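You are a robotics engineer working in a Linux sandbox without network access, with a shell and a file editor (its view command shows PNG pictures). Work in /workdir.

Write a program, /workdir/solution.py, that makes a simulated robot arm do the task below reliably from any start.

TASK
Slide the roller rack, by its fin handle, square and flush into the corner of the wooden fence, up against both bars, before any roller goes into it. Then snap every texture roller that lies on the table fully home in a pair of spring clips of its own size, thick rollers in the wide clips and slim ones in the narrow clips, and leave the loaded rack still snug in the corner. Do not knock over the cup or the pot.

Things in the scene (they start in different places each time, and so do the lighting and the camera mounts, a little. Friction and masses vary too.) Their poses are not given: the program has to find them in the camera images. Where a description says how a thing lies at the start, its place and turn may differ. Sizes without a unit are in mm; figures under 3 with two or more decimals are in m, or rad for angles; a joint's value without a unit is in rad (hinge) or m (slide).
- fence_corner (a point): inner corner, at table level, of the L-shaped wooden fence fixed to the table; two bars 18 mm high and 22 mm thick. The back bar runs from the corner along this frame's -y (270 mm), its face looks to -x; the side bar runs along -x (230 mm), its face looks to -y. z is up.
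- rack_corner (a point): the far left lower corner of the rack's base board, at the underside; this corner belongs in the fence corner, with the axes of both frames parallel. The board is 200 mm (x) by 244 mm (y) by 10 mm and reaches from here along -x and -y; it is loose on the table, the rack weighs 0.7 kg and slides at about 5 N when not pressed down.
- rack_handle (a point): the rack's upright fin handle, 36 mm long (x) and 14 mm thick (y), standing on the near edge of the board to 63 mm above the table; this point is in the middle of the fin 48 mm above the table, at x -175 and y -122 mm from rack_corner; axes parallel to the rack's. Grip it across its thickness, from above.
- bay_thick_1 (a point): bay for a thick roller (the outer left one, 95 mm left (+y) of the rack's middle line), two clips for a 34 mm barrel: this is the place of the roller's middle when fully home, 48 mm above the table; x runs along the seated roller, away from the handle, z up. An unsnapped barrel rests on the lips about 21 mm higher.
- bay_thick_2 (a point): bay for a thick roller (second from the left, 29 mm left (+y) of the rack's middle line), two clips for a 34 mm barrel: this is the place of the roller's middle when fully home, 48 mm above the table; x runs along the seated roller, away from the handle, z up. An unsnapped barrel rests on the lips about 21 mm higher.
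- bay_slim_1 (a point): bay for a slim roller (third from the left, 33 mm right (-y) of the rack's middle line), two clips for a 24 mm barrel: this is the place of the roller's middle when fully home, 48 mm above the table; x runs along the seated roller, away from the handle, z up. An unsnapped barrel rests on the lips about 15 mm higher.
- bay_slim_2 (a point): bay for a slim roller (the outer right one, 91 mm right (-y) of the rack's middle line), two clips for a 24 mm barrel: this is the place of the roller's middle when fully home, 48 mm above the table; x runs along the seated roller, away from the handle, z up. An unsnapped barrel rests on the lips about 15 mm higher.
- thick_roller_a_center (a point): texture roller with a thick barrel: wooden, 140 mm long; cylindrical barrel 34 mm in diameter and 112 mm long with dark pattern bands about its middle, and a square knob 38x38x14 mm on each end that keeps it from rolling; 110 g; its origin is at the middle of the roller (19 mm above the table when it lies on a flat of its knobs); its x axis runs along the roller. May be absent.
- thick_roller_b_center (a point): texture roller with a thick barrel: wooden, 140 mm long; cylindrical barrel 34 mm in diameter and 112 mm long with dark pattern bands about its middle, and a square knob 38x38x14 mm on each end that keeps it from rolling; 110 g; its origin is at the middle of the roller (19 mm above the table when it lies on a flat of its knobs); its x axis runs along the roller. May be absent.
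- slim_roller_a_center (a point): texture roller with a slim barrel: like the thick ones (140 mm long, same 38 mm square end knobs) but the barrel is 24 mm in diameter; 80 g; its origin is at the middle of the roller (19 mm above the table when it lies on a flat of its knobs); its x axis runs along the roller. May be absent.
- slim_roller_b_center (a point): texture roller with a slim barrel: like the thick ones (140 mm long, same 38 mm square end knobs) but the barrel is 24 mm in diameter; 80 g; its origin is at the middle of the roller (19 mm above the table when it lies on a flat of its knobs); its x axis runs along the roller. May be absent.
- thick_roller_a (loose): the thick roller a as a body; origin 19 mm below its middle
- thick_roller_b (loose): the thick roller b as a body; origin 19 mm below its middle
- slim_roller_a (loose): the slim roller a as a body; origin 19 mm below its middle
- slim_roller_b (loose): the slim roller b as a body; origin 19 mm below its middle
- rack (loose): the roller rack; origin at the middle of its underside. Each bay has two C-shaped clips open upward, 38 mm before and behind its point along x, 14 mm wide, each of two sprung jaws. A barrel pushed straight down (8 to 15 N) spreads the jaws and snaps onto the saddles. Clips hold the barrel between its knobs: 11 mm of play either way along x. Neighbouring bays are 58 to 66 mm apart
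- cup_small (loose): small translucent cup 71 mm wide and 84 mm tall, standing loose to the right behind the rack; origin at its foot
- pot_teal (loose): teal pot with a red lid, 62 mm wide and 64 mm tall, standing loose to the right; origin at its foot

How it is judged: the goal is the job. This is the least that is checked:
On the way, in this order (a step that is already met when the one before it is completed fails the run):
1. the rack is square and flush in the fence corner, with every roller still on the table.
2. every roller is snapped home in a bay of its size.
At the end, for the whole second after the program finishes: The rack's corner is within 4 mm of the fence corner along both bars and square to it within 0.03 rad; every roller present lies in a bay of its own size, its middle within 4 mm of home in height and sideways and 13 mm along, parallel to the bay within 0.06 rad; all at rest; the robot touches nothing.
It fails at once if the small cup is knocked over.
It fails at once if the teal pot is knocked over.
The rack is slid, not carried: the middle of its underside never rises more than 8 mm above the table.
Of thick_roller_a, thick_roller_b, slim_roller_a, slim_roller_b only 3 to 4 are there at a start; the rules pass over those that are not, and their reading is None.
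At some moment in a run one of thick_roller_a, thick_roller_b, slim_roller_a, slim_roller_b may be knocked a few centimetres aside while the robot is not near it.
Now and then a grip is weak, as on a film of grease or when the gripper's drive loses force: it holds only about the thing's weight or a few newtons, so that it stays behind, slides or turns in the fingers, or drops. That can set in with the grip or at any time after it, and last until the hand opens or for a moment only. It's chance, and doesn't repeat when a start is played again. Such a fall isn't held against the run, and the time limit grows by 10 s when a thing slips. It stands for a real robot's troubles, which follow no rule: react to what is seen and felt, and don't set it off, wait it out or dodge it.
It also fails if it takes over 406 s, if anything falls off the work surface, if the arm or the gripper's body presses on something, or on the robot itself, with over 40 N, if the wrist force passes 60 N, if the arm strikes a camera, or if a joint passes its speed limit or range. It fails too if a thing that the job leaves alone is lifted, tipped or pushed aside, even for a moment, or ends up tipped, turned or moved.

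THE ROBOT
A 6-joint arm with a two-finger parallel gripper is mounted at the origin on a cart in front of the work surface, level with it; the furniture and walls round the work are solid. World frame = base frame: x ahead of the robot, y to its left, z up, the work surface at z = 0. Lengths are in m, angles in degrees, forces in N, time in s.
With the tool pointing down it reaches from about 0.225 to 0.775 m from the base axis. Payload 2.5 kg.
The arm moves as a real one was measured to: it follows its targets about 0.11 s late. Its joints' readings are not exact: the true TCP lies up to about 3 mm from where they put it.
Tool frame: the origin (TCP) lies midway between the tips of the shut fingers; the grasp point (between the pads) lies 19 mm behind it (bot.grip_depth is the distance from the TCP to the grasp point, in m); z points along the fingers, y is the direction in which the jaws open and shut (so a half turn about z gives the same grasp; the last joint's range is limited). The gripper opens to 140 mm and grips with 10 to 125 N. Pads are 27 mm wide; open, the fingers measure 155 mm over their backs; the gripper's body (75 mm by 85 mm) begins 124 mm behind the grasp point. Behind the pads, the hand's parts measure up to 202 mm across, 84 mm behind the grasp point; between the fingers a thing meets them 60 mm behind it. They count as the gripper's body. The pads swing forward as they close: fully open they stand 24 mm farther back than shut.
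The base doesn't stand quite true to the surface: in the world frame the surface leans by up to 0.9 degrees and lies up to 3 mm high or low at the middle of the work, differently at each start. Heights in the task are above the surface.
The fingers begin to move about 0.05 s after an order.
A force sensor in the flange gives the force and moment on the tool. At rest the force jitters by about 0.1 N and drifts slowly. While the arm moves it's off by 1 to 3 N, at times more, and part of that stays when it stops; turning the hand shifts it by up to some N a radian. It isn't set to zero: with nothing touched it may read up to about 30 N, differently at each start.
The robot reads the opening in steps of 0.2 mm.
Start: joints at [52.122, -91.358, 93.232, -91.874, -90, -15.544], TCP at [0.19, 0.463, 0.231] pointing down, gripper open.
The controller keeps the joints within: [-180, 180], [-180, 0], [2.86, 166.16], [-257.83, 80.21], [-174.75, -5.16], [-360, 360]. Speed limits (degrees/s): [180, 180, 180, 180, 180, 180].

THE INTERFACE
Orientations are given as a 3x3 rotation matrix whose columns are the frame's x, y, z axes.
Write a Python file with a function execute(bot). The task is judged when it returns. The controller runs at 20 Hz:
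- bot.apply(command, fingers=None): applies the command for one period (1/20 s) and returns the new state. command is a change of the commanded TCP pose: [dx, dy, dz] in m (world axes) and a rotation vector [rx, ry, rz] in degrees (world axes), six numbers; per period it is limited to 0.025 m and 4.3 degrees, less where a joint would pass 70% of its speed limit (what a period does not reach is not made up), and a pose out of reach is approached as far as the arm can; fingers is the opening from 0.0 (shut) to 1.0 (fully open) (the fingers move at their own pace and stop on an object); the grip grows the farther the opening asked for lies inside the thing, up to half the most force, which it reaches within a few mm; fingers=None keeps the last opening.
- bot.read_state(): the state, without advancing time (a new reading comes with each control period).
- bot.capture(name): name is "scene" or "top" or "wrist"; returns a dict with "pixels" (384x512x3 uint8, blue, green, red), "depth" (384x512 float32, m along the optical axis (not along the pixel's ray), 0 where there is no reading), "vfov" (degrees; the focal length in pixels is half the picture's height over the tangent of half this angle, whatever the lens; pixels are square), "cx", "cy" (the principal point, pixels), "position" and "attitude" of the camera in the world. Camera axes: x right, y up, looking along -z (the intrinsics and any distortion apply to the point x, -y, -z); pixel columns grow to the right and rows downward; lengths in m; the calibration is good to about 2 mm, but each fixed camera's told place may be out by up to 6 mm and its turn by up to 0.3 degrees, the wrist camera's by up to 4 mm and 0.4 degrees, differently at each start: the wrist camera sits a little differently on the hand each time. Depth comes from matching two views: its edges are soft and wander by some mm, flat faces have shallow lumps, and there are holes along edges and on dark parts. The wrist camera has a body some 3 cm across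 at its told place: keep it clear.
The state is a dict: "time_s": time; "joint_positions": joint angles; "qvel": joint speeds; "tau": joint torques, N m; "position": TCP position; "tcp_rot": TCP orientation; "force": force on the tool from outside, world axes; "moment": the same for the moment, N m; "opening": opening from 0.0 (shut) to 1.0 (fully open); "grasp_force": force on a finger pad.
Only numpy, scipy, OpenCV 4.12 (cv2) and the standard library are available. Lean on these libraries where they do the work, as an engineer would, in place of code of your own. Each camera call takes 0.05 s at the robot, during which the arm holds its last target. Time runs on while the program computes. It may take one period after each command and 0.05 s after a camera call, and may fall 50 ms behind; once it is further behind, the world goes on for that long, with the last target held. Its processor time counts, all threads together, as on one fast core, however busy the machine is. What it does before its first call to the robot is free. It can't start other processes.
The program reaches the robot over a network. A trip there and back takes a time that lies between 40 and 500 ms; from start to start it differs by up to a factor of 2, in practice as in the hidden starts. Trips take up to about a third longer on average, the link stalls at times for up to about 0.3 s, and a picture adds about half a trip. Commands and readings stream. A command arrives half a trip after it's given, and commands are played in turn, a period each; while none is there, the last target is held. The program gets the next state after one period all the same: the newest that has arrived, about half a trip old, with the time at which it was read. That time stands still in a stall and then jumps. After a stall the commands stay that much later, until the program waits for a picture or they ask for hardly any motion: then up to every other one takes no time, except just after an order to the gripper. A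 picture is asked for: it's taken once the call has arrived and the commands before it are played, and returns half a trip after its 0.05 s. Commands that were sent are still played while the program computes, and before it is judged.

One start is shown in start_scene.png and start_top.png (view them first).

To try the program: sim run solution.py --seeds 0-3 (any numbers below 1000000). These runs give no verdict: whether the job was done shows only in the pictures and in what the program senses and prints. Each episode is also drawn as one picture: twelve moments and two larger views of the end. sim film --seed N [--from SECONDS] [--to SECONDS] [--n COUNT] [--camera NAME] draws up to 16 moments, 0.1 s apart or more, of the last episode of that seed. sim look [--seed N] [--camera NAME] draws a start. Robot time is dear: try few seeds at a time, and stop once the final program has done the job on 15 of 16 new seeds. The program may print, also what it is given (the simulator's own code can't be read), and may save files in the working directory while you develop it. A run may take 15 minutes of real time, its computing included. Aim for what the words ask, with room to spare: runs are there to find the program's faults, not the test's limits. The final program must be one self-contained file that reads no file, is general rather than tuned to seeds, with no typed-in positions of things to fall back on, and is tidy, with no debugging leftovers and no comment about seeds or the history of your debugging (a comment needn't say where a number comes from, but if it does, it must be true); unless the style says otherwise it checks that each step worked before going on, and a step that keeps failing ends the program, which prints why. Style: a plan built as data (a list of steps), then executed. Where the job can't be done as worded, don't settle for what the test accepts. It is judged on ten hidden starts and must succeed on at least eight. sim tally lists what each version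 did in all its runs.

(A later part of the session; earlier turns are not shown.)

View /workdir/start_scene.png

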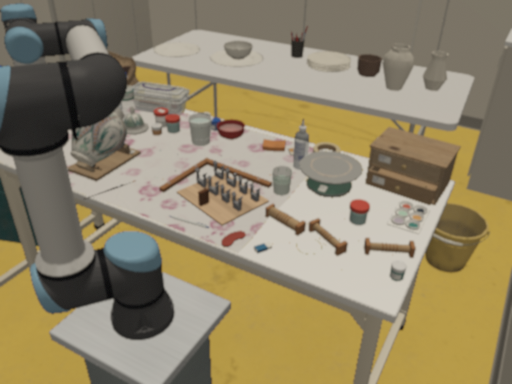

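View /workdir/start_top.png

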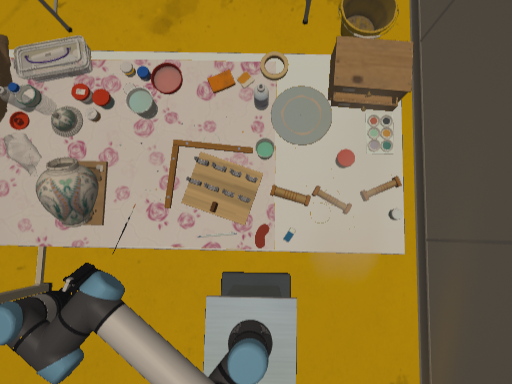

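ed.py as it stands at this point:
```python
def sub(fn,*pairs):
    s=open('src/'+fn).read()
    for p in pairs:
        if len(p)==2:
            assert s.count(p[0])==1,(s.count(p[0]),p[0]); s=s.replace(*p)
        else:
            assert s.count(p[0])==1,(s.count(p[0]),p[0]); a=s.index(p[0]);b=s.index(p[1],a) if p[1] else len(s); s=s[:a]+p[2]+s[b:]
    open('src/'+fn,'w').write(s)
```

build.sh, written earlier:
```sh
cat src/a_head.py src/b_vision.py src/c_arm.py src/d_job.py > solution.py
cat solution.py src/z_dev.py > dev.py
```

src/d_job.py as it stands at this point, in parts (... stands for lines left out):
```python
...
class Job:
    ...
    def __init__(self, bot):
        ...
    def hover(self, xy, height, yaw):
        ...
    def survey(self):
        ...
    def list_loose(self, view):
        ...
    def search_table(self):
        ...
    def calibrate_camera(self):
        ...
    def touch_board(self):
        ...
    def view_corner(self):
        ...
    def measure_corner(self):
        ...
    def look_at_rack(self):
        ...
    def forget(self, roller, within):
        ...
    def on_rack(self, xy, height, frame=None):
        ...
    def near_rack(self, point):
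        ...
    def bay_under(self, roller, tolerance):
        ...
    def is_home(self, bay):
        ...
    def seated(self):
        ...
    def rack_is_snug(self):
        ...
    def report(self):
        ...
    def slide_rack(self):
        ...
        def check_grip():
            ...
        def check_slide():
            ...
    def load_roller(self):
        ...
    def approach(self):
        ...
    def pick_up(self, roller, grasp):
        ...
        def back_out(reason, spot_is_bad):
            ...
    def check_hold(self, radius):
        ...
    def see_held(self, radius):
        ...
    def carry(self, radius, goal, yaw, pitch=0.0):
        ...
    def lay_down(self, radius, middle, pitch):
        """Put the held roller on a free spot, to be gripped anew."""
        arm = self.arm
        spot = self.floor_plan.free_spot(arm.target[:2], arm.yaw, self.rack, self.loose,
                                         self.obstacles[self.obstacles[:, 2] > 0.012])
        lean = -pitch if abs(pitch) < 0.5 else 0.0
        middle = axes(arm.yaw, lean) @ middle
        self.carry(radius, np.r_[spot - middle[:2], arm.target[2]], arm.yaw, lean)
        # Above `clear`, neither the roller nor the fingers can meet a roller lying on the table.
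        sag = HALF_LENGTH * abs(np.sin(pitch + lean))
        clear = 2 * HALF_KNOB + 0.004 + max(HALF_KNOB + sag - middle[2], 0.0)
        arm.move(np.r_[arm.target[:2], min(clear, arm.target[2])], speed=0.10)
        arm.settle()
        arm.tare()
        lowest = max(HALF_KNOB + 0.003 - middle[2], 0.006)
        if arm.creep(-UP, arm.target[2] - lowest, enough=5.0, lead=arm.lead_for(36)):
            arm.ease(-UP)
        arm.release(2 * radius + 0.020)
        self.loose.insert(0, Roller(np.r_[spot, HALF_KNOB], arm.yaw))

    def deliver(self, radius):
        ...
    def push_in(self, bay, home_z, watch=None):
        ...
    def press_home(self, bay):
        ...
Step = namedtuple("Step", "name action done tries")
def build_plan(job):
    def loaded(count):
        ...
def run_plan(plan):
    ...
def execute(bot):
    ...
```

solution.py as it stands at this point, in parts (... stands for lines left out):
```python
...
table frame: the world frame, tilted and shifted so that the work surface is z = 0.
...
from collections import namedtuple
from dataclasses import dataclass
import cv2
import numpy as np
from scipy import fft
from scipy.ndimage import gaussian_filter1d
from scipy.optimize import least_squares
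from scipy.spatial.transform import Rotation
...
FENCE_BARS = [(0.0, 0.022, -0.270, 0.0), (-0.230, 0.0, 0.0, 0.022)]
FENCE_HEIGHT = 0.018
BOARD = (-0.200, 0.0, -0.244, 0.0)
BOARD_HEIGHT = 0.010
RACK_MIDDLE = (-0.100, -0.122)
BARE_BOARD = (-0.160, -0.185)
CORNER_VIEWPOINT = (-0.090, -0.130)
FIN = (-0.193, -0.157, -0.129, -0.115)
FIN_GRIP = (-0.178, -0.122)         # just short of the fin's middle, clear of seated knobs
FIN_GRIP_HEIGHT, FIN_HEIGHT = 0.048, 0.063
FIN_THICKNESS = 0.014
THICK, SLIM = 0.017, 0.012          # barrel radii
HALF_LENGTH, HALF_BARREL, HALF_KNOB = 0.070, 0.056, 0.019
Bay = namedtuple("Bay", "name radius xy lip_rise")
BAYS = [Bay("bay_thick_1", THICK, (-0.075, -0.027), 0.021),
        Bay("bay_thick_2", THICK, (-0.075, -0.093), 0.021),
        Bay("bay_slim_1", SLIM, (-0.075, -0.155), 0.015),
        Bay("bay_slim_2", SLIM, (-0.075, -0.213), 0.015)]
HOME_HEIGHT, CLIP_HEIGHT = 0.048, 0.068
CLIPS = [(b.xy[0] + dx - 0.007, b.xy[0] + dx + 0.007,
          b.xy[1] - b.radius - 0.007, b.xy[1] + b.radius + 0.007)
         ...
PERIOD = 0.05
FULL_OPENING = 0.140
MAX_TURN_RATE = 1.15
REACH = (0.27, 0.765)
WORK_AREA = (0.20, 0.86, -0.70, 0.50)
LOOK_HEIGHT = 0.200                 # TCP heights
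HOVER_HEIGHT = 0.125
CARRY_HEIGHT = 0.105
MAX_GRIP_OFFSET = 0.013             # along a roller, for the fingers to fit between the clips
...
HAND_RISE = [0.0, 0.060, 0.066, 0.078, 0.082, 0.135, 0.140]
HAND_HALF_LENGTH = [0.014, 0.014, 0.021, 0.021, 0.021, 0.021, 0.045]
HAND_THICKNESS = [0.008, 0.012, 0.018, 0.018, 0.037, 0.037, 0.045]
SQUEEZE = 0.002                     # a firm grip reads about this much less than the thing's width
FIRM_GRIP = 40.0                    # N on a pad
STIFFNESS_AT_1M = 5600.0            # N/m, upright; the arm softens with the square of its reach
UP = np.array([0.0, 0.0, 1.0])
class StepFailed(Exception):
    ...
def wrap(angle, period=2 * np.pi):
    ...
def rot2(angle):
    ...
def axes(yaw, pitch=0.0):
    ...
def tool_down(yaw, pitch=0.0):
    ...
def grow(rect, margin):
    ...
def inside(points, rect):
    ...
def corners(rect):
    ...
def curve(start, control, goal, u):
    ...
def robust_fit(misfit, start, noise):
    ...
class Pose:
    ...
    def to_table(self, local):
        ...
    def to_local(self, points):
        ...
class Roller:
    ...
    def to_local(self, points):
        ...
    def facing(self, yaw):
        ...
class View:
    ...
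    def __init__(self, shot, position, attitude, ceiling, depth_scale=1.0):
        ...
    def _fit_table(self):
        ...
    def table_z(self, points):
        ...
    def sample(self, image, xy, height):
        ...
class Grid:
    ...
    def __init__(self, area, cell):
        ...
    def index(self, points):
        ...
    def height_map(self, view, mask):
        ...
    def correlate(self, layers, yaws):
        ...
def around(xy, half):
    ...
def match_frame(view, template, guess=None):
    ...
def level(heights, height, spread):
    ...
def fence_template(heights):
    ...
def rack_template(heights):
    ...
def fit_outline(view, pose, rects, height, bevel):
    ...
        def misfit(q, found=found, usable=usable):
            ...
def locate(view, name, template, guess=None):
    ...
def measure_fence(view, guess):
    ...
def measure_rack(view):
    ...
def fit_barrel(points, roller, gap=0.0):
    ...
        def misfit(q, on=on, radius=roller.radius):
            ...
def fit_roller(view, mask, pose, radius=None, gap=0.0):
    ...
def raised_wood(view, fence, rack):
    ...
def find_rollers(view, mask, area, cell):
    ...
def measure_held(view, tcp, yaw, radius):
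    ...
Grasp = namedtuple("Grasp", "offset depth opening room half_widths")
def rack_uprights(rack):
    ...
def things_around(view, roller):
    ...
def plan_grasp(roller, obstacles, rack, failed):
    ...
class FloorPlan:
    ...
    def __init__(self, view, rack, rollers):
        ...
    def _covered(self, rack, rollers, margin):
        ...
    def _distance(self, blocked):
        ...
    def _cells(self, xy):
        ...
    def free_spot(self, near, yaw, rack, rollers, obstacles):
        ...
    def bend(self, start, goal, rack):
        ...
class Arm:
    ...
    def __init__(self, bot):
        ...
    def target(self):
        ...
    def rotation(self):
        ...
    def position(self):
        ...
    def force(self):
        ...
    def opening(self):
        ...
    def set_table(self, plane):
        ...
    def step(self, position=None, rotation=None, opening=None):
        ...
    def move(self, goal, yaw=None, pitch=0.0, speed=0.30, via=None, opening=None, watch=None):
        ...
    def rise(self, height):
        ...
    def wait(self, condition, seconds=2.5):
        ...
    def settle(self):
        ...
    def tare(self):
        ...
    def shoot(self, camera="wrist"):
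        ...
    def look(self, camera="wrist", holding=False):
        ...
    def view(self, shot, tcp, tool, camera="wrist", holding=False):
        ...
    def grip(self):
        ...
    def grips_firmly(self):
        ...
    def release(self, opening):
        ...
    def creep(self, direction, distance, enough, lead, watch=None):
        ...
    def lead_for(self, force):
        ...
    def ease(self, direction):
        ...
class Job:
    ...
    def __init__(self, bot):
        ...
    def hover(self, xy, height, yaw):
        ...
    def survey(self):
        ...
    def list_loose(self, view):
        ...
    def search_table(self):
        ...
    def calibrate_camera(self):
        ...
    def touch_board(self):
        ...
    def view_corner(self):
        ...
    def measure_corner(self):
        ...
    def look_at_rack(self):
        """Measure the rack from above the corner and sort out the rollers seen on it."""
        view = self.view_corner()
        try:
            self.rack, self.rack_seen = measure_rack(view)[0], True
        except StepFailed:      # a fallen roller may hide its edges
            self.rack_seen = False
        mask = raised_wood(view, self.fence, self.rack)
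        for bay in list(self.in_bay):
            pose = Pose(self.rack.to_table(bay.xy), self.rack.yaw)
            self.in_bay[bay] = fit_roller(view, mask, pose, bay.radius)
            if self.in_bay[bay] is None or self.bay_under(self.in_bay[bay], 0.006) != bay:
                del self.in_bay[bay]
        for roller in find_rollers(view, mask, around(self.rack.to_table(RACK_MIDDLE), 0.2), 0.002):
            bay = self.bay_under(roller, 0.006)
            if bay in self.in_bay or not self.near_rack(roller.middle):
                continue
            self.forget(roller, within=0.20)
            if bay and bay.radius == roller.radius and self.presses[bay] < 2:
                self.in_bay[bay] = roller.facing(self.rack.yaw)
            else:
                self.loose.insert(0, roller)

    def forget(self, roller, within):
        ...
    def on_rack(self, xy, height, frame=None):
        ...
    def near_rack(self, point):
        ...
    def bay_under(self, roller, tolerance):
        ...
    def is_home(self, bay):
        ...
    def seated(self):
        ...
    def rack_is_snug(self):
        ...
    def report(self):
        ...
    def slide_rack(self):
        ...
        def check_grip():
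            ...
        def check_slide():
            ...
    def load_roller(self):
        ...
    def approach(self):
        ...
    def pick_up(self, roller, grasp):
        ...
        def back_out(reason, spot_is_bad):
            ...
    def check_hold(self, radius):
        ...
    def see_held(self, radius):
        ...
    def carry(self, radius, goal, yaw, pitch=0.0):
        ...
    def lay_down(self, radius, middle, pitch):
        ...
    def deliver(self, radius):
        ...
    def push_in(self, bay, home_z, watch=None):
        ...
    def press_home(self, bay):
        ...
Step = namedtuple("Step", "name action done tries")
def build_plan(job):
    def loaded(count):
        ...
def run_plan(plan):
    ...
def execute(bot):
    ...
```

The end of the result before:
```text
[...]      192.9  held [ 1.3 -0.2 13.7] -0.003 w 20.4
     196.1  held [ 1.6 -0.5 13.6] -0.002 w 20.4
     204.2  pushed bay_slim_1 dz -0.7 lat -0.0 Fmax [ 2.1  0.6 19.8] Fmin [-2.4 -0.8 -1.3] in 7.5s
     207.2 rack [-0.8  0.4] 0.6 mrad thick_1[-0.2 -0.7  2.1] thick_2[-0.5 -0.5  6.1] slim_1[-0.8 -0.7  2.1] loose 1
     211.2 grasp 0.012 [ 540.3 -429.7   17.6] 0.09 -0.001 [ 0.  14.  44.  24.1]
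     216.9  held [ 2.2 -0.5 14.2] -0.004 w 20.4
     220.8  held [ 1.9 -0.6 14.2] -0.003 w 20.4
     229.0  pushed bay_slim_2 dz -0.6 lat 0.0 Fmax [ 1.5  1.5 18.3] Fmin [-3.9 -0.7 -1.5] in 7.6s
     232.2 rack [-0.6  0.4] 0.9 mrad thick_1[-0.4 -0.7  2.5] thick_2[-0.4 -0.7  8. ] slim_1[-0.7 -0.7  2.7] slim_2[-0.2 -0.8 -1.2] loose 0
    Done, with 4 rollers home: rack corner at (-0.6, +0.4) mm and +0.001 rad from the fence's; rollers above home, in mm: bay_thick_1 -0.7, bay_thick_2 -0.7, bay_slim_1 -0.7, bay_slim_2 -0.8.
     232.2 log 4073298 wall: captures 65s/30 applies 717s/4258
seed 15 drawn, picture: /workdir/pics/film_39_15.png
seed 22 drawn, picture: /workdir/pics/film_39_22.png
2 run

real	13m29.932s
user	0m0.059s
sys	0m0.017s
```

```bash
cd /workdir; python3 - <<'E'
from ed import sub
sub('d_job.py',("self.obstacles[:, 2] > 0.012","self.obstacles[:, 2] > 0.006"))
E
sh build.sh; cat src/a_head.py src/b_vision.py
```

```bash
cd /workdir; cat src/c_arm.py; python3 - <<'E'
import ast,re
s=open('solution.py').read();t=ast.parse(s)
names=set(n.name for n in ast.walk(t) if isinstance(n,(ast.FunctionDef,ast.ClassDef)))|set(n.id for n in ast.walk(t) if isinstance(n,ast.Name))|set(n.attr for n in ast.walk(t) if isinstance(n,ast.Attribute) and isinstance(n.ctx,ast.Store))
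print([n for n in names if len(re.findall(r'\b'+n+r'\b',s))<2])
E
```

```text
"""Slide the roller rack into the fence corner, then snap every roller into a bay of its size.

The job is a list of steps (build_plan), each with an action and a check, run by run_plan.
The top camera finds things roughly; the wrist camera, calibrated on the rack, measures them;
contacts are made by feel. Lengths are in m, angles in rad, forces in N. Poses are given in a
table frame: the world frame, tilted and shifted so that the work surface is z = 0.
"""
from collections import namedtuple
from dataclasses import dataclass

import cv2
import numpy as np
from scipy import fft
from scipy.ndimage import gaussian_filter1d
from scipy.optimize import least_squares
from scipy.spatial.transform import Rotation

# Rectangles are (x0, x1, y0, y1) in the frame of fence_corner or rack_corner.
FENCE_BARS = [(0.0, 0.022, -0.270, 0.0), (-0.230, 0.0, 0.0, 0.022)]
FENCE_HEIGHT = 0.018
BOARD = (-0.200, 0.0, -0.244, 0.0)
BOARD_HEIGHT = 0.010
RACK_MIDDLE = (-0.100, -0.122)
BARE_BOARD = (-0.160, -0.185)
CORNER_VIEWPOINT = (-0.090, -0.130)
FIN = (-0.193, -0.157, -0.129, -0.115)
FIN_GRIP = (-0.178, -0.122)         # just short of the fin's middle, clear of seated knobs
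FIN_GRIP_HEIGHT, FIN_HEIGHT = 0.048, 0.063
FIN_THICKNESS = 0.014

THICK, SLIM = 0.017, 0.012          # barrel radii
HALF_LENGTH, HALF_BARREL, HALF_KNOB = 0.070, 0.056, 0.019
Bay = namedtuple("Bay", "name radius xy lip_rise")
BAYS = [Bay("bay_thick_1", THICK, (-0.075, -0.027), 0.021),
        Bay("bay_thick_2", THICK, (-0.075, -0.093), 0.021),
        Bay("bay_slim_1", SLIM, (-0.075, -0.155), 0.015),
        Bay("bay_slim_2", SLIM, (-0.075, -0.213), 0.015)]
HOME_HEIGHT, CLIP_HEIGHT = 0.048, 0.068
CLIPS = [(b.xy[0] + dx - 0.007, b.xy[0] + dx + 0.007,
          b.xy[1] - b.radius - 0.007, b.xy[1] + b.radius + 0.007)
         for b in BAYS for dx in (-0.038, 0.038)]

PERIOD = 0.05
FULL_OPENING = 0.140
MAX_TURN_RATE = 1.15
REACH = (0.27, 0.765)
WORK_AREA = (0.20, 0.86, -0.70, 0.50)
LOOK_HEIGHT = 0.200                 # TCP heights
HOVER_HEIGHT = 0.125
CARRY_HEIGHT = 0.105
MAX_GRIP_OFFSET = 0.013             # along a roller, for the fingers to fit between the clips
# The hand's outline by height above the TCP: half its length, and how far it juts out past a pad.
HAND_RISE = [0.0, 0.060, 0.066, 0.078, 0.082, 0.135, 0.140]
HAND_HALF_LENGTH = [0.014, 0.014, 0.021, 0.021, 0.021, 0.021, 0.045]
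HAND_THICKNESS = [0.008, 0.012, 0.018, 0.018, 0.037, 0.037, 0.045]
SQUEEZE = 0.002                     # a firm grip reads about this much less than the thing's width
FIRM_GRIP = 40.0                    # N on a pad
STIFFNESS_AT_1M = 5600.0            # N/m, upright; the arm softens with the square of its reach
UP = np.array([0.0, 0.0, 1.0])


class StepFailed(Exception):
    """An action did not work; the step may be tried again."""


# ---------------------------------------------------------------- geometry

def wrap(angle, period=2 * np.pi):
    return (angle + period / 2) % period - period / 2


def rot2(angle):
    c, s = np.cos(angle), np.sin(angle)
    return np.array([[c, -s], [s, c]])


def axes(yaw, pitch=0.0):
    """Frame whose x axis has this heading and rises by pitch, with y level."""
    return Rotation.from_euler("ZY", [yaw, -pitch]).as_matrix()


def tool_down(yaw, pitch=0.0):
    return axes(yaw, pitch) @ np.diag([1.0, -1.0, -1.0])


def grow(rect, margin):
    return rect[0] - margin, rect[1] + margin, rect[2] - margin, rect[3] + margin


def inside(points, rect):
    x, y = points[..., 0], points[..., 1]
    return (x > rect[0]) & (x < rect[1]) & (y > rect[2]) & (y < rect[3])


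def corners(rect):
    return np.array([(x, y) for x in rect[:2] for y in rect[2:]])


def curve(start, control, goal, u):
    """Quadratic Bezier curve."""
    return (1 - u) ** 2 * start + 2 * u * (1 - u) * control + u ** 2 * goal


def robust_fit(misfit, start, noise):
    return least_squares(lambda q: misfit(q) / noise, start, loss="soft_l1", x_scale="jac").x


@dataclass
class Pose:
    """Place and turn of a frame on the table."""
    xy: np.ndarray
    yaw: float

    def to_table(self, local):
        return np.asarray(local) @ rot2(self.yaw).T + self.xy

    def to_local(self, points):
        return (np.asarray(points)[..., :2] - self.xy) @ rot2(self.yaw)


@dataclass
class Roller:
    middle: np.ndarray
    yaw: float
    pitch: float = 0.0
    radius: float = THICK

    def to_local(self, points):
        return (points - self.middle) @ axes(self.yaw, self.pitch)

    def facing(self, yaw):
        """The same roller, its axis pointing to the end that is nearer to this heading."""
        flipped = abs(wrap(self.yaw - yaw)) > np.pi / 2
        return Roller(self.middle, yaw + wrap(self.yaw - yaw, np.pi),
                      -self.pitch if flipped else self.pitch, self.radius)


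# ---------------------------------------------------------------- vision

class View:
    """A picture as points in the table frame. Points at or above `ceiling` are the robot's own."""

    def __init__(self, shot, position, attitude, ceiling, depth_scale=1.0):
        self.pixels, self.position, self.attitude = shot["pixels"], position, attitude
        depth = shot["depth"] * depth_scale
        self.focal = depth.shape[0] / 2 / np.tan(np.radians(shot["vfov"]) / 2)
        self.principal = np.array([shot["cx"], shot["cy"]])
        v, u = np.indices(depth.shape)
        rays = np.stack([(u - shot["cx"]) / self.focal, (shot["cy"] - v) / self.focal,
                         -np.ones(depth.shape)], -1)
        self.points = (rays * depth[..., None]) @ attitude.T + position
        robot = ((depth > 0) & (self.points[..., 2] > ceiling)).astype(np.uint8)
        self.valid = (depth > 0) & (cv2.dilate(robot, np.ones((13, 13), np.uint8)) == 0)
        hue, saturation, value = cv2.split(cv2.cvtColor(self.pixels, cv2.COLOR_BGR2HSV))
        self.wood = self.valid & (hue >= 5) & (hue <= 30) & (saturation > 62) & (value > 25)
        self.plane = self._fit_table()
        self.height = self.points[..., 2] - self.table_z(self.points)

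    def _fit_table(self):
        """Plane (dz/dx, dz/dy, z0) through the lowest large level near z = 0."""
        p = self.points[::3, ::3][self.valid[::3, ::3]]
        p = p[(np.abs(p[:, 2]) < 0.03) & inside(p, WORK_AREA)]
        if len(p) < 500:
            return np.zeros(3)
        design = np.c_[p[:, :2], np.ones(len(p))]
        keep = np.abs(p[:, 2] - np.percentile(p[:, 2], 15)) < 0.005
        for _ in range(8):
            plane = np.linalg.lstsq(design[keep], p[keep, 2], rcond=None)[0]
            error = np.abs(p[:, 2] - design @ plane)
            keep = error < max(3.5 * np.median(error[keep]), 0.002)
        return plane

    def table_z(self, points):
        return np.asarray(points)[..., :2] @ self.plane[:2] + self.plane[2]

    def sample(self, image, xy, height):
        """Values of an image where these places, at this height above the table, appear."""
        local = (np.dstack([xy, self.table_z(xy) + height]) - self.position) @ self.attitude
        uv = self.principal + self.focal * local[..., :2] * [1, -1] / -local[..., 2:]
        return cv2.remap(image.astype(np.float32), uv.astype(np.float32), None, cv2.INTER_LINEAR,
                         borderMode=cv2.BORDER_CONSTANT, borderValue=[np.nan] * 3)


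class Grid:
    """Square cells over a rectangle of the table, for maps as seen from straight above."""

    def __init__(self, area, cell):
        self.origin, self.cell = np.array([area[0], area[2]]), cell
        self.shape = (int((area[1] - area[0]) / cell) + 1, int((area[3] - area[2]) / cell) + 1)
        self.xy = self.origin + cell * np.stack(np.indices(self.shape), -1)

    def index(self, points):
        return np.rint((points[..., :2] - self.origin) / self.cell).astype(int)

    def height_map(self, view, mask):
        """Greatest height in each cell with pinholes filled; -1 where nothing is seen."""
        ij = self.index(view.points[mask])
        keep = ((ij >= 0) & (ij < self.shape)).all(1)
        top = np.full(self.shape, -1.0, np.float32)
        np.maximum.at(top, tuple(ij[keep].T), view.height[mask][keep].astype(np.float32))
        filled = cv2.morphologyEx(top, cv2.MORPH_CLOSE, np.ones((3, 3), np.uint8))
        return np.where(top > -1, top, filled)

    def correlate(self, layers, yaws):
        """Best score and yaw per cell for a template of (map, [(rectangles, weight), ...])."""
        radius = max(np.linalg.norm(corners(r), axis=1).max()
                     for _, parts in layers for rects, _ in parts for r in rects)
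        n = int(radius / self.cell) + 1
        offsets = (np.stack(np.indices((2 * n + 1, 2 * n + 1)), -1) - n) * self.cell
        size = [fft.next_fast_len(side + n, real=True) for side in self.shape]
        spectra = 0
        for image, parts in layers:
            kernel = np.zeros(offsets.shape[:2], np.float32)
            for rects, weight in parts:
                part = np.any([inside(offsets, r) for r in rects], 0) & (kernel == 0)
                kernel[part] = weight / part.sum()
            turned = np.array([cv2.warpAffine(
                kernel, cv2.getRotationMatrix2D((n, n), np.degrees(yaw) + 180, 1.0), kernel.shape)
                for yaw in yaws])
            spectra += fft.rfft2(turned, size) * fft.rfft2(image.astype(np.float32), size)
        scores = fft.irfft2(spectra, size)[:, n:n + self.shape[0], n:n + self.shape[1]]
        return scores.max(0), np.asarray(yaws)[scores.argmax(0)]


def around(xy, half):
    return grow((xy[0], xy[0], xy[1], xy[1]), half)


def match_frame(view, template, guess=None):
    """Rough pose and score of the fence or the rack: near a guess, or anywhere in the work area."""
    if guess is None:
        grid, yaws = Grid(WORK_AREA, 0.004), np.radians(np.arange(-44, 45, 2.0))
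    else:
        grid = Grid(around(guess.to_table(RACK_MIDDLE), 0.20), 0.0025)
        yaws = guess.yaw + np.radians(np.arange(-3, 3.1, 1.0))
    mx, my = RACK_MIDDLE
    layers = [(image, [([np.subtract(r, (mx, mx, my, my)) for r in rects], weight)
                       for rects, weight in parts])
              for image, parts in template(grid.height_map(view, view.valid))]
    score, yaw = grid.correlate(layers, yaws)
    best = np.unravel_index(score.argmax(), grid.shape)
    return Pose(grid.xy[best] - rot2(yaw[best]) @ RACK_MIDDLE, yaw[best]), score[best]


def level(heights, height, spread):
    return np.exp(-((heights - height) / spread) ** 2)


def fence_template(heights):
    flanks = [grow(bar, 0.012) for bar in FENCE_BARS]
    return [(level(heights, FENCE_HEIGHT, 0.007), [(FENCE_BARS, 1.0), (flanks, -1.0)])]


def rack_template(heights):
    """Uses only what looks the same whether or not there are rollers in the bays."""
    strip = (BOARD[0], FIN[1], BOARD[2], BOARD[3])
    between = [(a.xy[1] - a.radius + b.xy[1] + b.radius) / 2 for a, b in zip(BAYS, BAYS[1:])]
    lanes = [(-0.100, -0.050, y - 0.006, y + 0.006) for y in between]
    rim = [(BOARD[0] - 0.012, BOARD[0], BOARD[2], BOARD[3]),
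           (BOARD[0], BOARD[1], BOARD[2] - 0.012, BOARD[2]),
           (BOARD[0], BOARD[1], BOARD[3], BOARD[3] + 0.012)]
    return [(level(heights, BOARD_HEIGHT, 0.005), [([strip] + lanes, 0.5), (rim, -0.5)]),
            (heights > 0.024, [(CLIPS, 0.35), ([FIN], 0.15), ([grow(FIN, 0.008)], -0.1),
                               ([strip] + lanes, -0.4)])]


def fit_outline(view, pose, rects, height, bevel):
    """Refine a pose on the colour edges where flat boxes of this height meet the bare table.

    A rounded top edge shows `bevel` inside. Returns the pose and the picture's scale error."""
    starts = []
    for x0, x1, y0, y1 in rects:
        for y in np.arange(y0 + 0.008, y1 - 0.008, 0.005):
            starts += [(x0, y, -1, 0), (x1, y, 1, 0)]
        for x in np.arange(x0 + 0.008, x1 - 0.008, 0.005):
            starts += [(x, y0, 0, -1), (x, y1, 0, 1)]
    local, local_normal = np.hsplit(np.array(starts), 2)
    heights = np.where(view.valid, view.height, 1.0)
    heights = cv2.medianBlur(heights.astype(np.float32), 5)
    for search in (0.006, 0.005, 0.003):
        spots, normal = pose.to_table(local), local_normal @ rot2(pose.yaw).T
        side_seen = ((view.position[:2] - spots) * normal).sum(1) > 0
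        edge_height = np.where(side_seen, 0.0, height)[:, None]
        within = view.sample(heights, (spots - 0.008 * normal)[:, None], height)[:, 0]
        beyond = view.sample(heights, (spots + 0.010 * normal)[:, None], edge_height)[:, 0]
        usable = (np.abs(within - height) < 0.004) & (np.abs(beyond) < 0.004)
        across = np.arange(-search, search + 1e-6, 0.0002)
        line = spots[:, None] + across[:, None] * normal[:, None]
        tangent = normal[:, None, ::-1] * [1, -1]
        profile = np.mean([view.sample(view.pixels, line + s * tangent, edge_height)
                           for s in np.linspace(-0.002, 0.002, 5)], 0)
        slope = np.linalg.norm(gaussian_filter1d(np.nan_to_num(profile), 3, 1, order=1), axis=2)
        usable &= np.isfinite(profile).all((1, 2)) & (slope.max(1) > 0.7)
        if np.abs(local_normal[usable]).sum(0).min() < 4:
            raise StepFailed("too little of an outline is in sight")
        outward = across[slope.argmax(1)] + np.where(side_seen, 0.0, bevel)
        found = (spots + outward[:, None] * normal)[usable]

        def misfit(q, found=found, usable=usable):
            seen = Pose(q[:2], q[2]).to_local(found + q[3] * (found - view.position[:2]))
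            return np.r_[((seen - local[usable]) * local_normal[usable]).sum(1), 0.1 * q[3]]

        q = robust_fit(misfit, [*pose.xy, pose.yaw, 0.0], 0.0004)
        pose = Pose(q[:2], q[2])
    if np.median(np.abs(misfit(q))) > 0.0012:
        raise StepFailed("an outline does not fit its model")
    return pose, q[3]


def locate(view, name, template, guess=None):
    pose, score = match_frame(view, template, guess)
    if score < 0.25:
        raise StepFailed(f"the {name} is not in sight")
    return pose


def measure_fence(view, guess):
    rough = locate(view, "fence", fence_template, guess)
    return fit_outline(view, rough, FENCE_BARS, FENCE_HEIGHT, bevel=0.0017)[0]


def measure_rack(view):
    rough = locate(view, "rack", rack_template, locate(view, "rack", rack_template))
    return fit_outline(view, rough, [BOARD], BOARD_HEIGHT, bevel=0.0005)


def fit_barrel(points, roller, gap=0.0):
    """Fit the roller's axis to points on top of its barrel, leaving out `gap` about its middle."""
    for band in (0.010, 0.004):
        local = roller.to_local(points)
        off_surface = np.hypot(local[:, 1], local[:, 2]) - roller.radius
        on = local[(np.abs(local[:, 0]) < HALF_BARREL - 0.007) & (np.abs(local[:, 0]) >= gap)
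                   & (np.abs(off_surface) < band) & (local[:, 2] > 0.5 * roller.radius)]
        if len(on) < 40:
            return None
        on = on[::len(on) // 500 + 1]

        def misfit(q, on=on, radius=roller.radius):
            return np.hypot(on[:, 1] - q[0] - q[2] * on[:, 0],
                            on[:, 2] - q[1] - q[3] * on[:, 0]) - radius

        q = robust_fit(misfit, np.zeros(4), 0.001)
        roller = Roller(roller.middle + axes(roller.yaw, roller.pitch) @ [0, q[0], q[1]],
                        roller.yaw + np.arctan(q[2]), roller.pitch + np.arctan(q[3]), roller.radius)
    return roller


def fit_roller(view, mask, pose, radius=None, gap=0.0):
    """Pose in space, and size unless it is given, of a roller that lies along this pose's x."""
    points = view.points[mask]
    along, across = pose.to_local(points).T
    crest = (np.abs(along) < 0.048) & (np.abs(along) >= gap) & (np.abs(across) < 0.005)
    if crest.sum() < 20 or np.ptp(along[crest]) < 0.06:
        return None
    top, slope = robust_fit(lambda q: q[0] + q[1] * along[crest] - points[crest, 2],
                            [np.median(points[crest, 2]), 0.0], 0.001)
    if radius is None:
        strip = Grid((-0.027, 0.027, -0.024, 0.024), 0.001).xy
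        spots = pose.to_table(strip)
        flank = top + slope * strip[..., 0] - view.table_z(spots) - 0.018
        seen = view.sample(view.valid, spots, flank) > 0.99
        covered = view.sample(np.where(view.wood, view.height, 0.0), spots, flank) > flank - 0.003
        width = 0.049 * (covered & seen).sum() / max(seen.sum(), 1)
        radius = THICK if width > THICK + SLIM else SLIM
    pitch = np.arctan(slope)
    rough = Roller(np.r_[pose.xy, top - radius / np.cos(pitch)], pose.yaw, pitch, radius)
    return fit_barrel(points, rough, gap) or rough


def raised_wood(view, fence, rack):
    """Mask of the wood that stands above the table and is not the fence, the board or the fin."""
    mask = view.wood & (view.height > 0.014) & (view.height < 0.130)
    known = [(rack, BOARD, 0.021), (rack, FIN, FIN_HEIGHT + 0.005)]
    known += [(fence, bar, FENCE_HEIGHT + 0.010) for bar in FENCE_BARS]
    for pose, rect, top in known:
        mask[mask] = ((view.height[mask] > top)
                      | ~inside(pose.to_local(view.points[mask]), grow(rect, 0.008)))
    return mask


def find_rollers(view, mask, area, cell):
    """Rollers within reach in an area: places where the mask has a roller's outline."""
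    grid = Grid(area, cell)
    solid = (grid.height_map(view, mask) > 0).astype(np.uint8)
    solid = cv2.morphologyEx(solid, cv2.MORPH_OPEN, np.ones((3, 3), np.uint8))
    core = [(-HALF_LENGTH, HALF_LENGTH, -0.009, 0.009)]
    knobs = [(x, x + 0.014, -0.018, 0.018) for x in (-HALF_LENGTH, HALF_BARREL)]
    ends = [(x, x + 0.010, -0.018, 0.018) for x in (-HALF_LENGTH - 0.010, HALF_LENGTH)]
    flanks = [(-0.052, 0.052, y, y + 0.010) for y in (-0.030, 0.020)]
    parts = [(knobs, 0.3), (core, 0.7), (ends, -0.2), (flanks, -0.8)]
    score, yaws = grid.correlate([(solid, parts)], np.radians(np.arange(-90, 90, 4.0)))
    score[np.linalg.norm(grid.xy, axis=-1) > REACH[1] + 0.03] = 0
    rollers = []
    while score.max() > 0.55:
        best = np.unravel_index(score.argmax(), grid.shape)
        pose = Pose(grid.xy[best], yaws[best])
        score[inside(pose.to_local(grid.xy), (-0.105, 0.105, -0.022, 0.022))] = 0
        roller = fit_roller(view, mask, pose)
        if roller is not None:
            rollers.append(roller)
    return rollers


def measure_held(view, tcp, yaw, radius):
    """The roller between the fingers of the upright tool, or None if it can't be made out."""
    hand = Pose(tcp[:2], yaw)
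    rise = view.points[..., 2] - tcp[2]
    mask = view.wood & (rise > -0.025) & (rise < 0.075)
    mask[mask] = inside(hand.to_local(view.points[mask]), (-0.12, 0.12, -0.02, 0.02))
    roller = fit_roller(view, mask, hand, radius, gap=0.018)
    if roller is None:
        return None
    local = roller.to_local(view.points[mask])
    ridge = local[(np.abs(local[:, 1]) < 0.008) & (local[:, 2] > 0.005) & (local[:, 2] < 0.03), 0]
    if len(ridge) < 100:
        return None
    shift = np.percentile(ridge, 99.5) - HALF_LENGTH
    roller.middle = roller.middle + shift * axes(roller.yaw, roller.pitch)[:, 0]
    return roller


# ---------------------------------------------------------------- room for the hand

Grasp = namedtuple("Grasp", "offset depth opening room half_widths")


def rack_uprights(rack):
    """Points that fill the fin and the clips, which a roller lying on them may hide."""
    points = []
    for rect, top in [(FIN, FIN_HEIGHT)] + [(clip, CLIP_HEIGHT) for clip in CLIPS]:
        xy = rack.to_table(Grid(rect, 0.002).xy.reshape(-1, 2))
        points += [np.c_[xy, np.full(len(xy), z)] for z in np.linspace(BOARD_HEIGHT, top, 8)]
    return np.vstack(points)


def things_around(view, roller):
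    """Points of everything in the view that stands on the table, except this roller."""
    points = view.points[view.valid & (view.height > 0.004)]
    x, y = np.abs(roller.to_local(points)[:, :2]).T
    own = (x < HALF_LENGTH + 0.008) & (y < np.where(x > 0.048, 0.028, roller.radius + 0.006))
    return points[~own]


def plan_grasp(roller, obstacles, rack, failed):
    """The best grasp on barrel or knob: roomy and near the roller's middle. None if none fits.

    Its offset is along the roller and its depth is that of the fingertips past the axis.
    Places near the `failed` points are not tried again."""
    others = roller.to_local(np.vstack([obstacles, rack_uprights(rack)]))
    others = others[inside(others, (-0.13, 0.13, -0.09, 0.09))]
    holds = [(offset, roller.radius, (THICK, SLIM)) for offset in np.linspace(-0.042, 0.042, 15)]
    holds += [(offset, HALF_KNOB, (HALF_KNOB,)) for offset in (-0.068, 0.068)]
    holds = [hold for hold in holds if all(
        np.linalg.norm(roller.to_local(point) - [hold[0], 0, 0]) > 0.009 for point in failed)]
    best, best_score = None, -np.inf
    for depth in (0.014, 0.009, 0.005):
        near = others[others[:, 2] + depth > -0.002]
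        rise = near[:, 2] + depth + 0.005
        half_length = np.interp(rise, HAND_RISE, HAND_HALF_LENGTH)
        beside = np.abs(near[:, 1]) - np.interp(rise, HAND_RISE, HAND_THICKNESS)
        for play in (0.010, 0.007, 0.004):
            for offset, half_width, may_be in holds:
                gaps = np.maximum(np.abs(near[:, 0] - offset) - half_length,
                                  beside - half_width - play)
                room = np.partition(np.r_[gaps, np.ones(8)], 7)[7]   # a few points may be noise
                score = (min(room, 0.008) + 2 * min(room, 0.004) + 0.4 * (play + depth)
                         - 0.15 * abs(offset) - 0.004 * (abs(offset) > MAX_GRIP_OFFSET))
                if room > 0.001 and score > best_score:
                    best = Grasp(offset, depth, 2 * (half_width + play), room, may_be)
                    best_score = score
    return best


class FloorPlan:
    """What stands on the table besides the rack and the rollers, as the top camera sees it."""

    def __init__(self, view, rack, rollers):
        self.grid = Grid(WORK_AREA, 0.005)
        heights = cv2.medianBlur(self.grid.height_map(view, view.valid & (view.height > -0.03)), 3)
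        heights[self._covered(rack, rollers, 0.012)] = 0
        self.taken = (heights > 0.010) | (heights < -0.03)
        self.from_tall = self._distance(heights > 0.040)
        unseen = cv2.morphologyEx((heights < -0.03).astype(np.uint8), cv2.MORPH_OPEN,
                                  np.ones((9, 9), np.uint8))
        self.from_edge = self._distance(unseen > 0)

    def _covered(self, rack, rollers, margin):
        outline = (-HALF_LENGTH, HALF_LENGTH, -HALF_KNOB, HALF_KNOB)
        shapes = [(rack, BOARD)] + [(Pose(r.middle[:2], r.yaw), outline) for r in rollers]
        return np.any([inside(p.to_local(self.grid.xy), grow(r, margin)) for p, r in shapes], 0)

    def _distance(self, blocked):
        return self.grid.cell * cv2.distanceTransform((~blocked).astype(np.uint8), cv2.DIST_L2, 5)

    def _cells(self, xy):
        ij = np.clip(self.grid.index(xy), 0, np.subtract(self.grid.shape, 1))
        return ij[..., 0], ij[..., 1]

    def free_spot(self, near, yaw, rack, rollers, obstacles):
        """A roomy place on the open side of the rack to lay a roller down with this heading."""
        xy = self.grid.xy
        taken = self.taken | self._covered(rack, rollers, 0.0)
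        taken[self._cells(obstacles)] = True
        from_things = self._distance(taken)
        room = np.min([from_things[self._cells(xy + s * rot2(yaw)[:, 0])]
                       for s in np.linspace(-HALF_LENGTH, HALF_LENGTH, 5)], 0)
        score = (np.minimum(room, 0.06) + 0.2 * np.minimum(self.from_tall, 0.15)
                 - 0.03 * np.linalg.norm(xy - near, axis=-1))
        radius = np.linalg.norm(xy, axis=-1)
        score[(radius < REACH[0] + 0.08) | (radius > REACH[1] - 0.08)
              | (rack.to_local(xy)[..., 1] > BOARD[2])] = -1
        return xy[np.unravel_index(score.argmax(), self.grid.shape)]

    def bend(self, start, goal, rack):
        """Control point of the curve along which a falling roller would do the least harm."""
        controls = Grid(around((start + goal) / 2, 0.24), 0.03).xy.reshape(-1, 1, 2)
        paths = curve(start, controls, goal, np.linspace(0, 1, 25)[:, None])
        from_fin = np.linalg.norm(paths - rack.to_table(FIN_GRIP), axis=2)
        risk = (np.maximum(0.13 - self.from_tall[self._cells(paths)], 0) ** 2
                + np.maximum(0.11 - self.from_edge[self._cells(paths)], 0) ** 2
                + 0.5 * np.maximum(0.09 - from_fin, 0) ** 2)
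        lengths = np.linalg.norm(np.diff(paths, axis=1), axis=2)
        return controls[(lengths * (1 + 1000 * risk[:, 1:])).sum(1).argmin(), 0]
```

```text
# ---------------------------------------------------------------- the arm

class Arm:
    """Moves, feels and looks in the table frame, and keeps track of the commanded pose."""

    def __init__(self, bot):
        self.bot = bot
        self.state = bot.read_state()
        self._position = np.array(self.state["position"])
        self._rotation = np.array(self.state["tcp_rot"])
        self.yaw = np.arctan2(self._rotation[1, 0], self._rotation[0, 0])
        self.tilt, self.origin = np.eye(3), np.zeros(3)      # the table frame in the world
        self.camera_shift, self.camera_turn = np.zeros(3), np.eye(3)  # mount errors, tool axes
        self.depth_scale = 1.0
        self.force_zero = np.array(self.state["force"])
        self.ordered_opening = self.opening

    @property
    def target(self):
        return (self._position - self.origin) @ self.tilt

    @property
    def rotation(self):
        return self.tilt.T @ self._rotation

    @property
    def position(self):
        return (self.state["position"] - self.origin) @ self.tilt

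    @property
    def force(self):
        return (self.state["force"] - self.force_zero) @ self.tilt

    @property
    def opening(self):
        return self.state["opening"] * FULL_OPENING

    def set_table(self, plane):
        """Make this plane (dz/dx, dz/dy, z0), given in the present frame, the level z = 0."""
        self.origin = self.origin + self.tilt @ (plane[2] * UP)
        self.tilt = self.tilt @ Rotation.from_rotvec([plane[1], -plane[0], 0.0]).as_matrix()

    def step(self, position=None, rotation=None, opening=None):
        """Command this pose for one period."""
        position = self._position if position is None else self.tilt @ position + self.origin
        rotation = self._rotation if rotation is None else self.tilt @ rotation
        turn = Rotation.from_matrix(rotation @ self._rotation.T).as_rotvec(degrees=True)
        self.state = self.bot.apply(np.r_[position - self._position, turn],
                                    None if opening is None else opening / FULL_OPENING)
        self._position, self._rotation = position, rotation
        if opening is not None:
            self.ordered_opening = opening

    def move(self, goal, yaw=None, pitch=0.0, speed=0.30, via=None, opening=None, watch=None):
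        """Go smoothly to a pose, calling `watch` each period; without a yaw, don't turn."""
        start, first = self.target, self.rotation
        via = (start + goal) / 2 if via is None else via
        spin, lean = 0.0, np.zeros(3)
        if yaw is not None:
            spin = yaw - self.yaw
            lean = Rotation.from_matrix(tool_down(self.yaw, pitch) @ first.T).as_rotvec()
        path = curve(start, via, goal, np.linspace(0, 1, 65)[:, None])
        along = np.r_[0, np.cumsum(np.linalg.norm(np.diff(path, axis=0), axis=1))]
        cruise = max(along[-1] / speed,
                     (abs(spin) + 2 * np.linalg.norm(lean)) / min(MAX_TURN_RATE, 6 * speed))
        ramp = min(0.45, 0.15 + 2 * cruise)
        ticks = np.arange(PERIOD / 2, max(cruise, ramp) + ramp, PERIOD)
        rates = np.minimum(np.minimum(ticks, ticks[::-1]), ramp)
        first_yaw = self.yaw
        for u in np.cumsum(rates) / rates.sum():
            self.yaw = first_yaw + u * spin
            turn = Rotation.from_rotvec(u * spin * UP) * Rotation.from_rotvec(u * lean)
            position = np.array([np.interp(u * along[-1], along, x) for x in path.T])
            self.step(position, turn.as_matrix() @ first, opening)
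            opening = None
            if watch:
                watch()

    def rise(self, height):
        if self.target[2] < height - 0.001:
            self.move(np.r_[self.target[:2], height])

    def wait(self, condition, seconds=2.5):
        """Hold still until a reading meets the condition; False if none does in time."""
        for _ in range(int(seconds / PERIOD)):
            if condition():
                return True
            self.step()
        return False

    def settle(self):
        """Wait until the readings show the arm at rest on its target."""
        return self.wait(lambda: np.linalg.norm(self.position - self.target) < 0.001
                         and np.abs(self.state["qvel"]).max() < 0.5)

    def tare(self):
        self.force_zero = np.array(self.state["force"])

    def shoot(self, camera="wrist"):
        """Take a picture at rest. It waits for all commands, so the state is current after it."""
        for _ in range(6):
            self.step()
        shot = self.bot.capture(camera)
        self.step()
        if not self.settle():   # out of reach: go on from where the arm did get to
            self._position = np.array(self.state["position"])
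            self._rotation = np.array(self.state["tcp_rot"])
        return shot

    def look(self, camera="wrist", holding=False):
        return self.view(self.shoot(camera), self.target, self.rotation, camera, holding)

    def view(self, shot, tcp, tool, camera="wrist", holding=False):
        """A picture taken with the tool at this pose, corrected for the camera's known errors."""
        position = (shot["position"] - self.origin) @ self.tilt
        attitude = self.tilt.T @ shot["attitude"]
        if camera != "wrist":
            return View(shot, position, attitude, ceiling=0.35)
        return View(shot, position + tool @ self.camera_shift,
                    tool @ self.camera_turn @ tool.T @ attitude,
                    np.inf if holding else tcp[2] - 0.008, self.depth_scale)

    def grip(self):
        """Close gently, then to full force; returns the width of what is held, 0 unless firmly."""
        for opening in np.r_[np.arange(self.ordered_opening, 0.0, -0.004), 0.0]:
            self.step(opening=opening)
        self.wait(self.grips_firmly)
        for _ in range(3):
            self.step()
        return self.opening + SQUEEZE if self.grips_firmly() else 0.0

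    def grips_firmly(self):
        return self.state["grasp_force"] > FIRM_GRIP

    def release(self, opening):
        self.step(opening=opening)
        for _ in range(9):
            self.step()

    def creep(self, direction, distance, enough, lead, watch=None):
        """Advance until the resisting force passes `enough`; False if the distance ends first.

        The target never runs more than `lead` ahead of the last position read, which bounds the
        force of a hard contact however late the readings are."""
        start, gone, waited = self.target, 0.0, 0
        while gone < distance:
            if -self.force @ direction > enough or waited > 40:
                return True
            if watch:
                watch()
            allowed = (self.position - start) @ direction + lead
            advance = np.clip(allowed - gone, 0.0, lead / 7)
            waited = waited + 1 if advance < 1e-5 else 0
            gone = min(gone + advance, distance)
            self.step(start + gone * direction)
        return False

    def lead_for(self, force):
        """How far the target may run into something hard, up or down, to give about this force."""
        return force * (self.target[:2] @ self.target[:2]) / STIFFNESS_AT_1M

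    def ease(self, direction):
        """Take back the part of the last push that only loads the contact."""
        self.step(self.target - direction * ((self.target - self.position) @ direction))


['str', 'execute', 'dict', 'Exception', 'sorted', 'tuple', 'zip']
```

```bash
cd /workdir; python3 - <<'E'
from ed import sub
sub('d_job.py',("            self.in_bay[bay] = fit_roller(view, mask, pose, bay.radius)\n","        for roller in find_rollers",'''            seen = fit_roller(view, mask, pose, bay.radius)
            if seen and self.bay_under(seen, 0.006) == bay:
                self.in_bay[bay] = seen
            elif seen is None or not self.is_home(bay):     # else a fallen roller covers it
                del self.in_bay[bay]
'''))
sub('a_head.py',("BARE_BOARD = (-0.160, -0.185)\n","BARE_BOARD = (-0.160, -0.185)       # clear of the clips and the fin\n"),
("CORNER_VIEWPOINT = (-0.090, -0.130)\n","CORNER_VIEWPOINT = (-0.090, -0.130)  # from above here the wrist camera sees fence and rack\n"),
("MAX_TURN_RATE = 1.15\n","MAX_TURN_RATE = 1.15                # rad/s\n"),
("REACH = (0.27, 0.765)\n","REACH = (0.27, 0.765)               # from the base axis\n"),
("WORK_AREA = (0.20, 0.86, -0.70, 0.50)\n","WORK_AREA = (0.20, 0.86, -0.70, 0.50)  # the part of the world that is searched\n"),
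("# Rectangles are (x0, x1, y0, y1) in the frame of fence_corner or rack_corner.","# Rectangles are (x0, x1, y0, y1). Parts are given in the frame of fence_corner or rack_corner."))
sub('b_vision.py',("Points at or above `ceiling`","Points above `ceiling`"),
('''Best score and yaw per cell for a template of (map, [(rectangles, weight), ...])."""''',
'''Best score and yaw per cell for a template of layers (map, [(rectangles, weight), ...]).

        Each part scores its weight times the map's mean over it; earlier parts mask later ones."""'''))
E
sh build.sh; awk 'length>100{print FILENAME": "FNR}' solution.py; md5sum solution.py; time sim run solution.py --seeds 100-103
```

```text
b960320715a65de0f893a1359c9617b5  solution.py
seed 100: ran (154.19 s, 2.31 s of it while the program computed)
  peaks (forces smoothed over 0.04 s; joint_speed as a share of its limit): {'wrist_N': 29.42, 'joint_speed': 0.56}
  printed:
    Done, with 4 rollers home: rack corner at (-0.4, +0.4) mm and +0.001 rad from the fence's; rollers above home, in mm: bay_thick_1 -0.7, bay_slim_1 -0.4, bay_slim_2 -0.7, bay_thick_2 -0.6.
seed 101: ran (147.62 s, 2.52 s of it while the program computed)
  peaks (forces smoothed over 0.04 s; joint_speed as a share of its limit): {'wrist_N': 32.88, 'joint_speed': 0.57}
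  printed:
    Done, with 4 rollers home: rack corner at (-0.5, +0.6) mm and +0.002 rad from the fence's; rollers above home, in mm: bay_thick_1 -0.7, bay_thick_2 -0.6, bay_slim_1 -0.7, bay_slim_2 -0.7.
seed 102: ran (120.14 s, 2.7 s of it while the program computed)
  peaks (forces smoothed over 0.04 s; joint_speed as a share of its limit): {'wrist_N': 31.95, 'joint_speed': 0.55}
  printed:
    Done, with 3 rollers home: rack corner at (-0.0, -0.0) mm and -0.000 rad from the fence's; rollers above home, in mm: bay_thick_1 -0.6, bay_thick_2 -0.8, bay_slim_1 -0.7.
seed 103: ran (130.37 s, 2.57 s of it while the program computed)
  peaks (forces smoothed over 0.04 s; joint_speed as a share of its limit): {'wrist_N': 30.84, 'joint_speed': 0.53}
  printed:
    Done, with 4 rollers home: rack corner at (-0.7, +0.5) mm and +0.001 rad from the fence's; rollers above home, in mm: bay_thick_1 -0.4, bay_thick_2 -0.6, bay_slim_1 -0.4, bay_slim_2 -0.5.
seed 100 drawn, picture: /workdir/pics/film_43_100.png
seed 101 drawn, picture: /workdir/pics/film_43_101.png
seed 102 drawn, picture: /workdir/pics/film_43_102.png
seed 103 drawn, picture: /workdir/pics/film_43_103.png
4 run

real	10m10.112s
user	0m0.065s
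sys	0m0.024s
```

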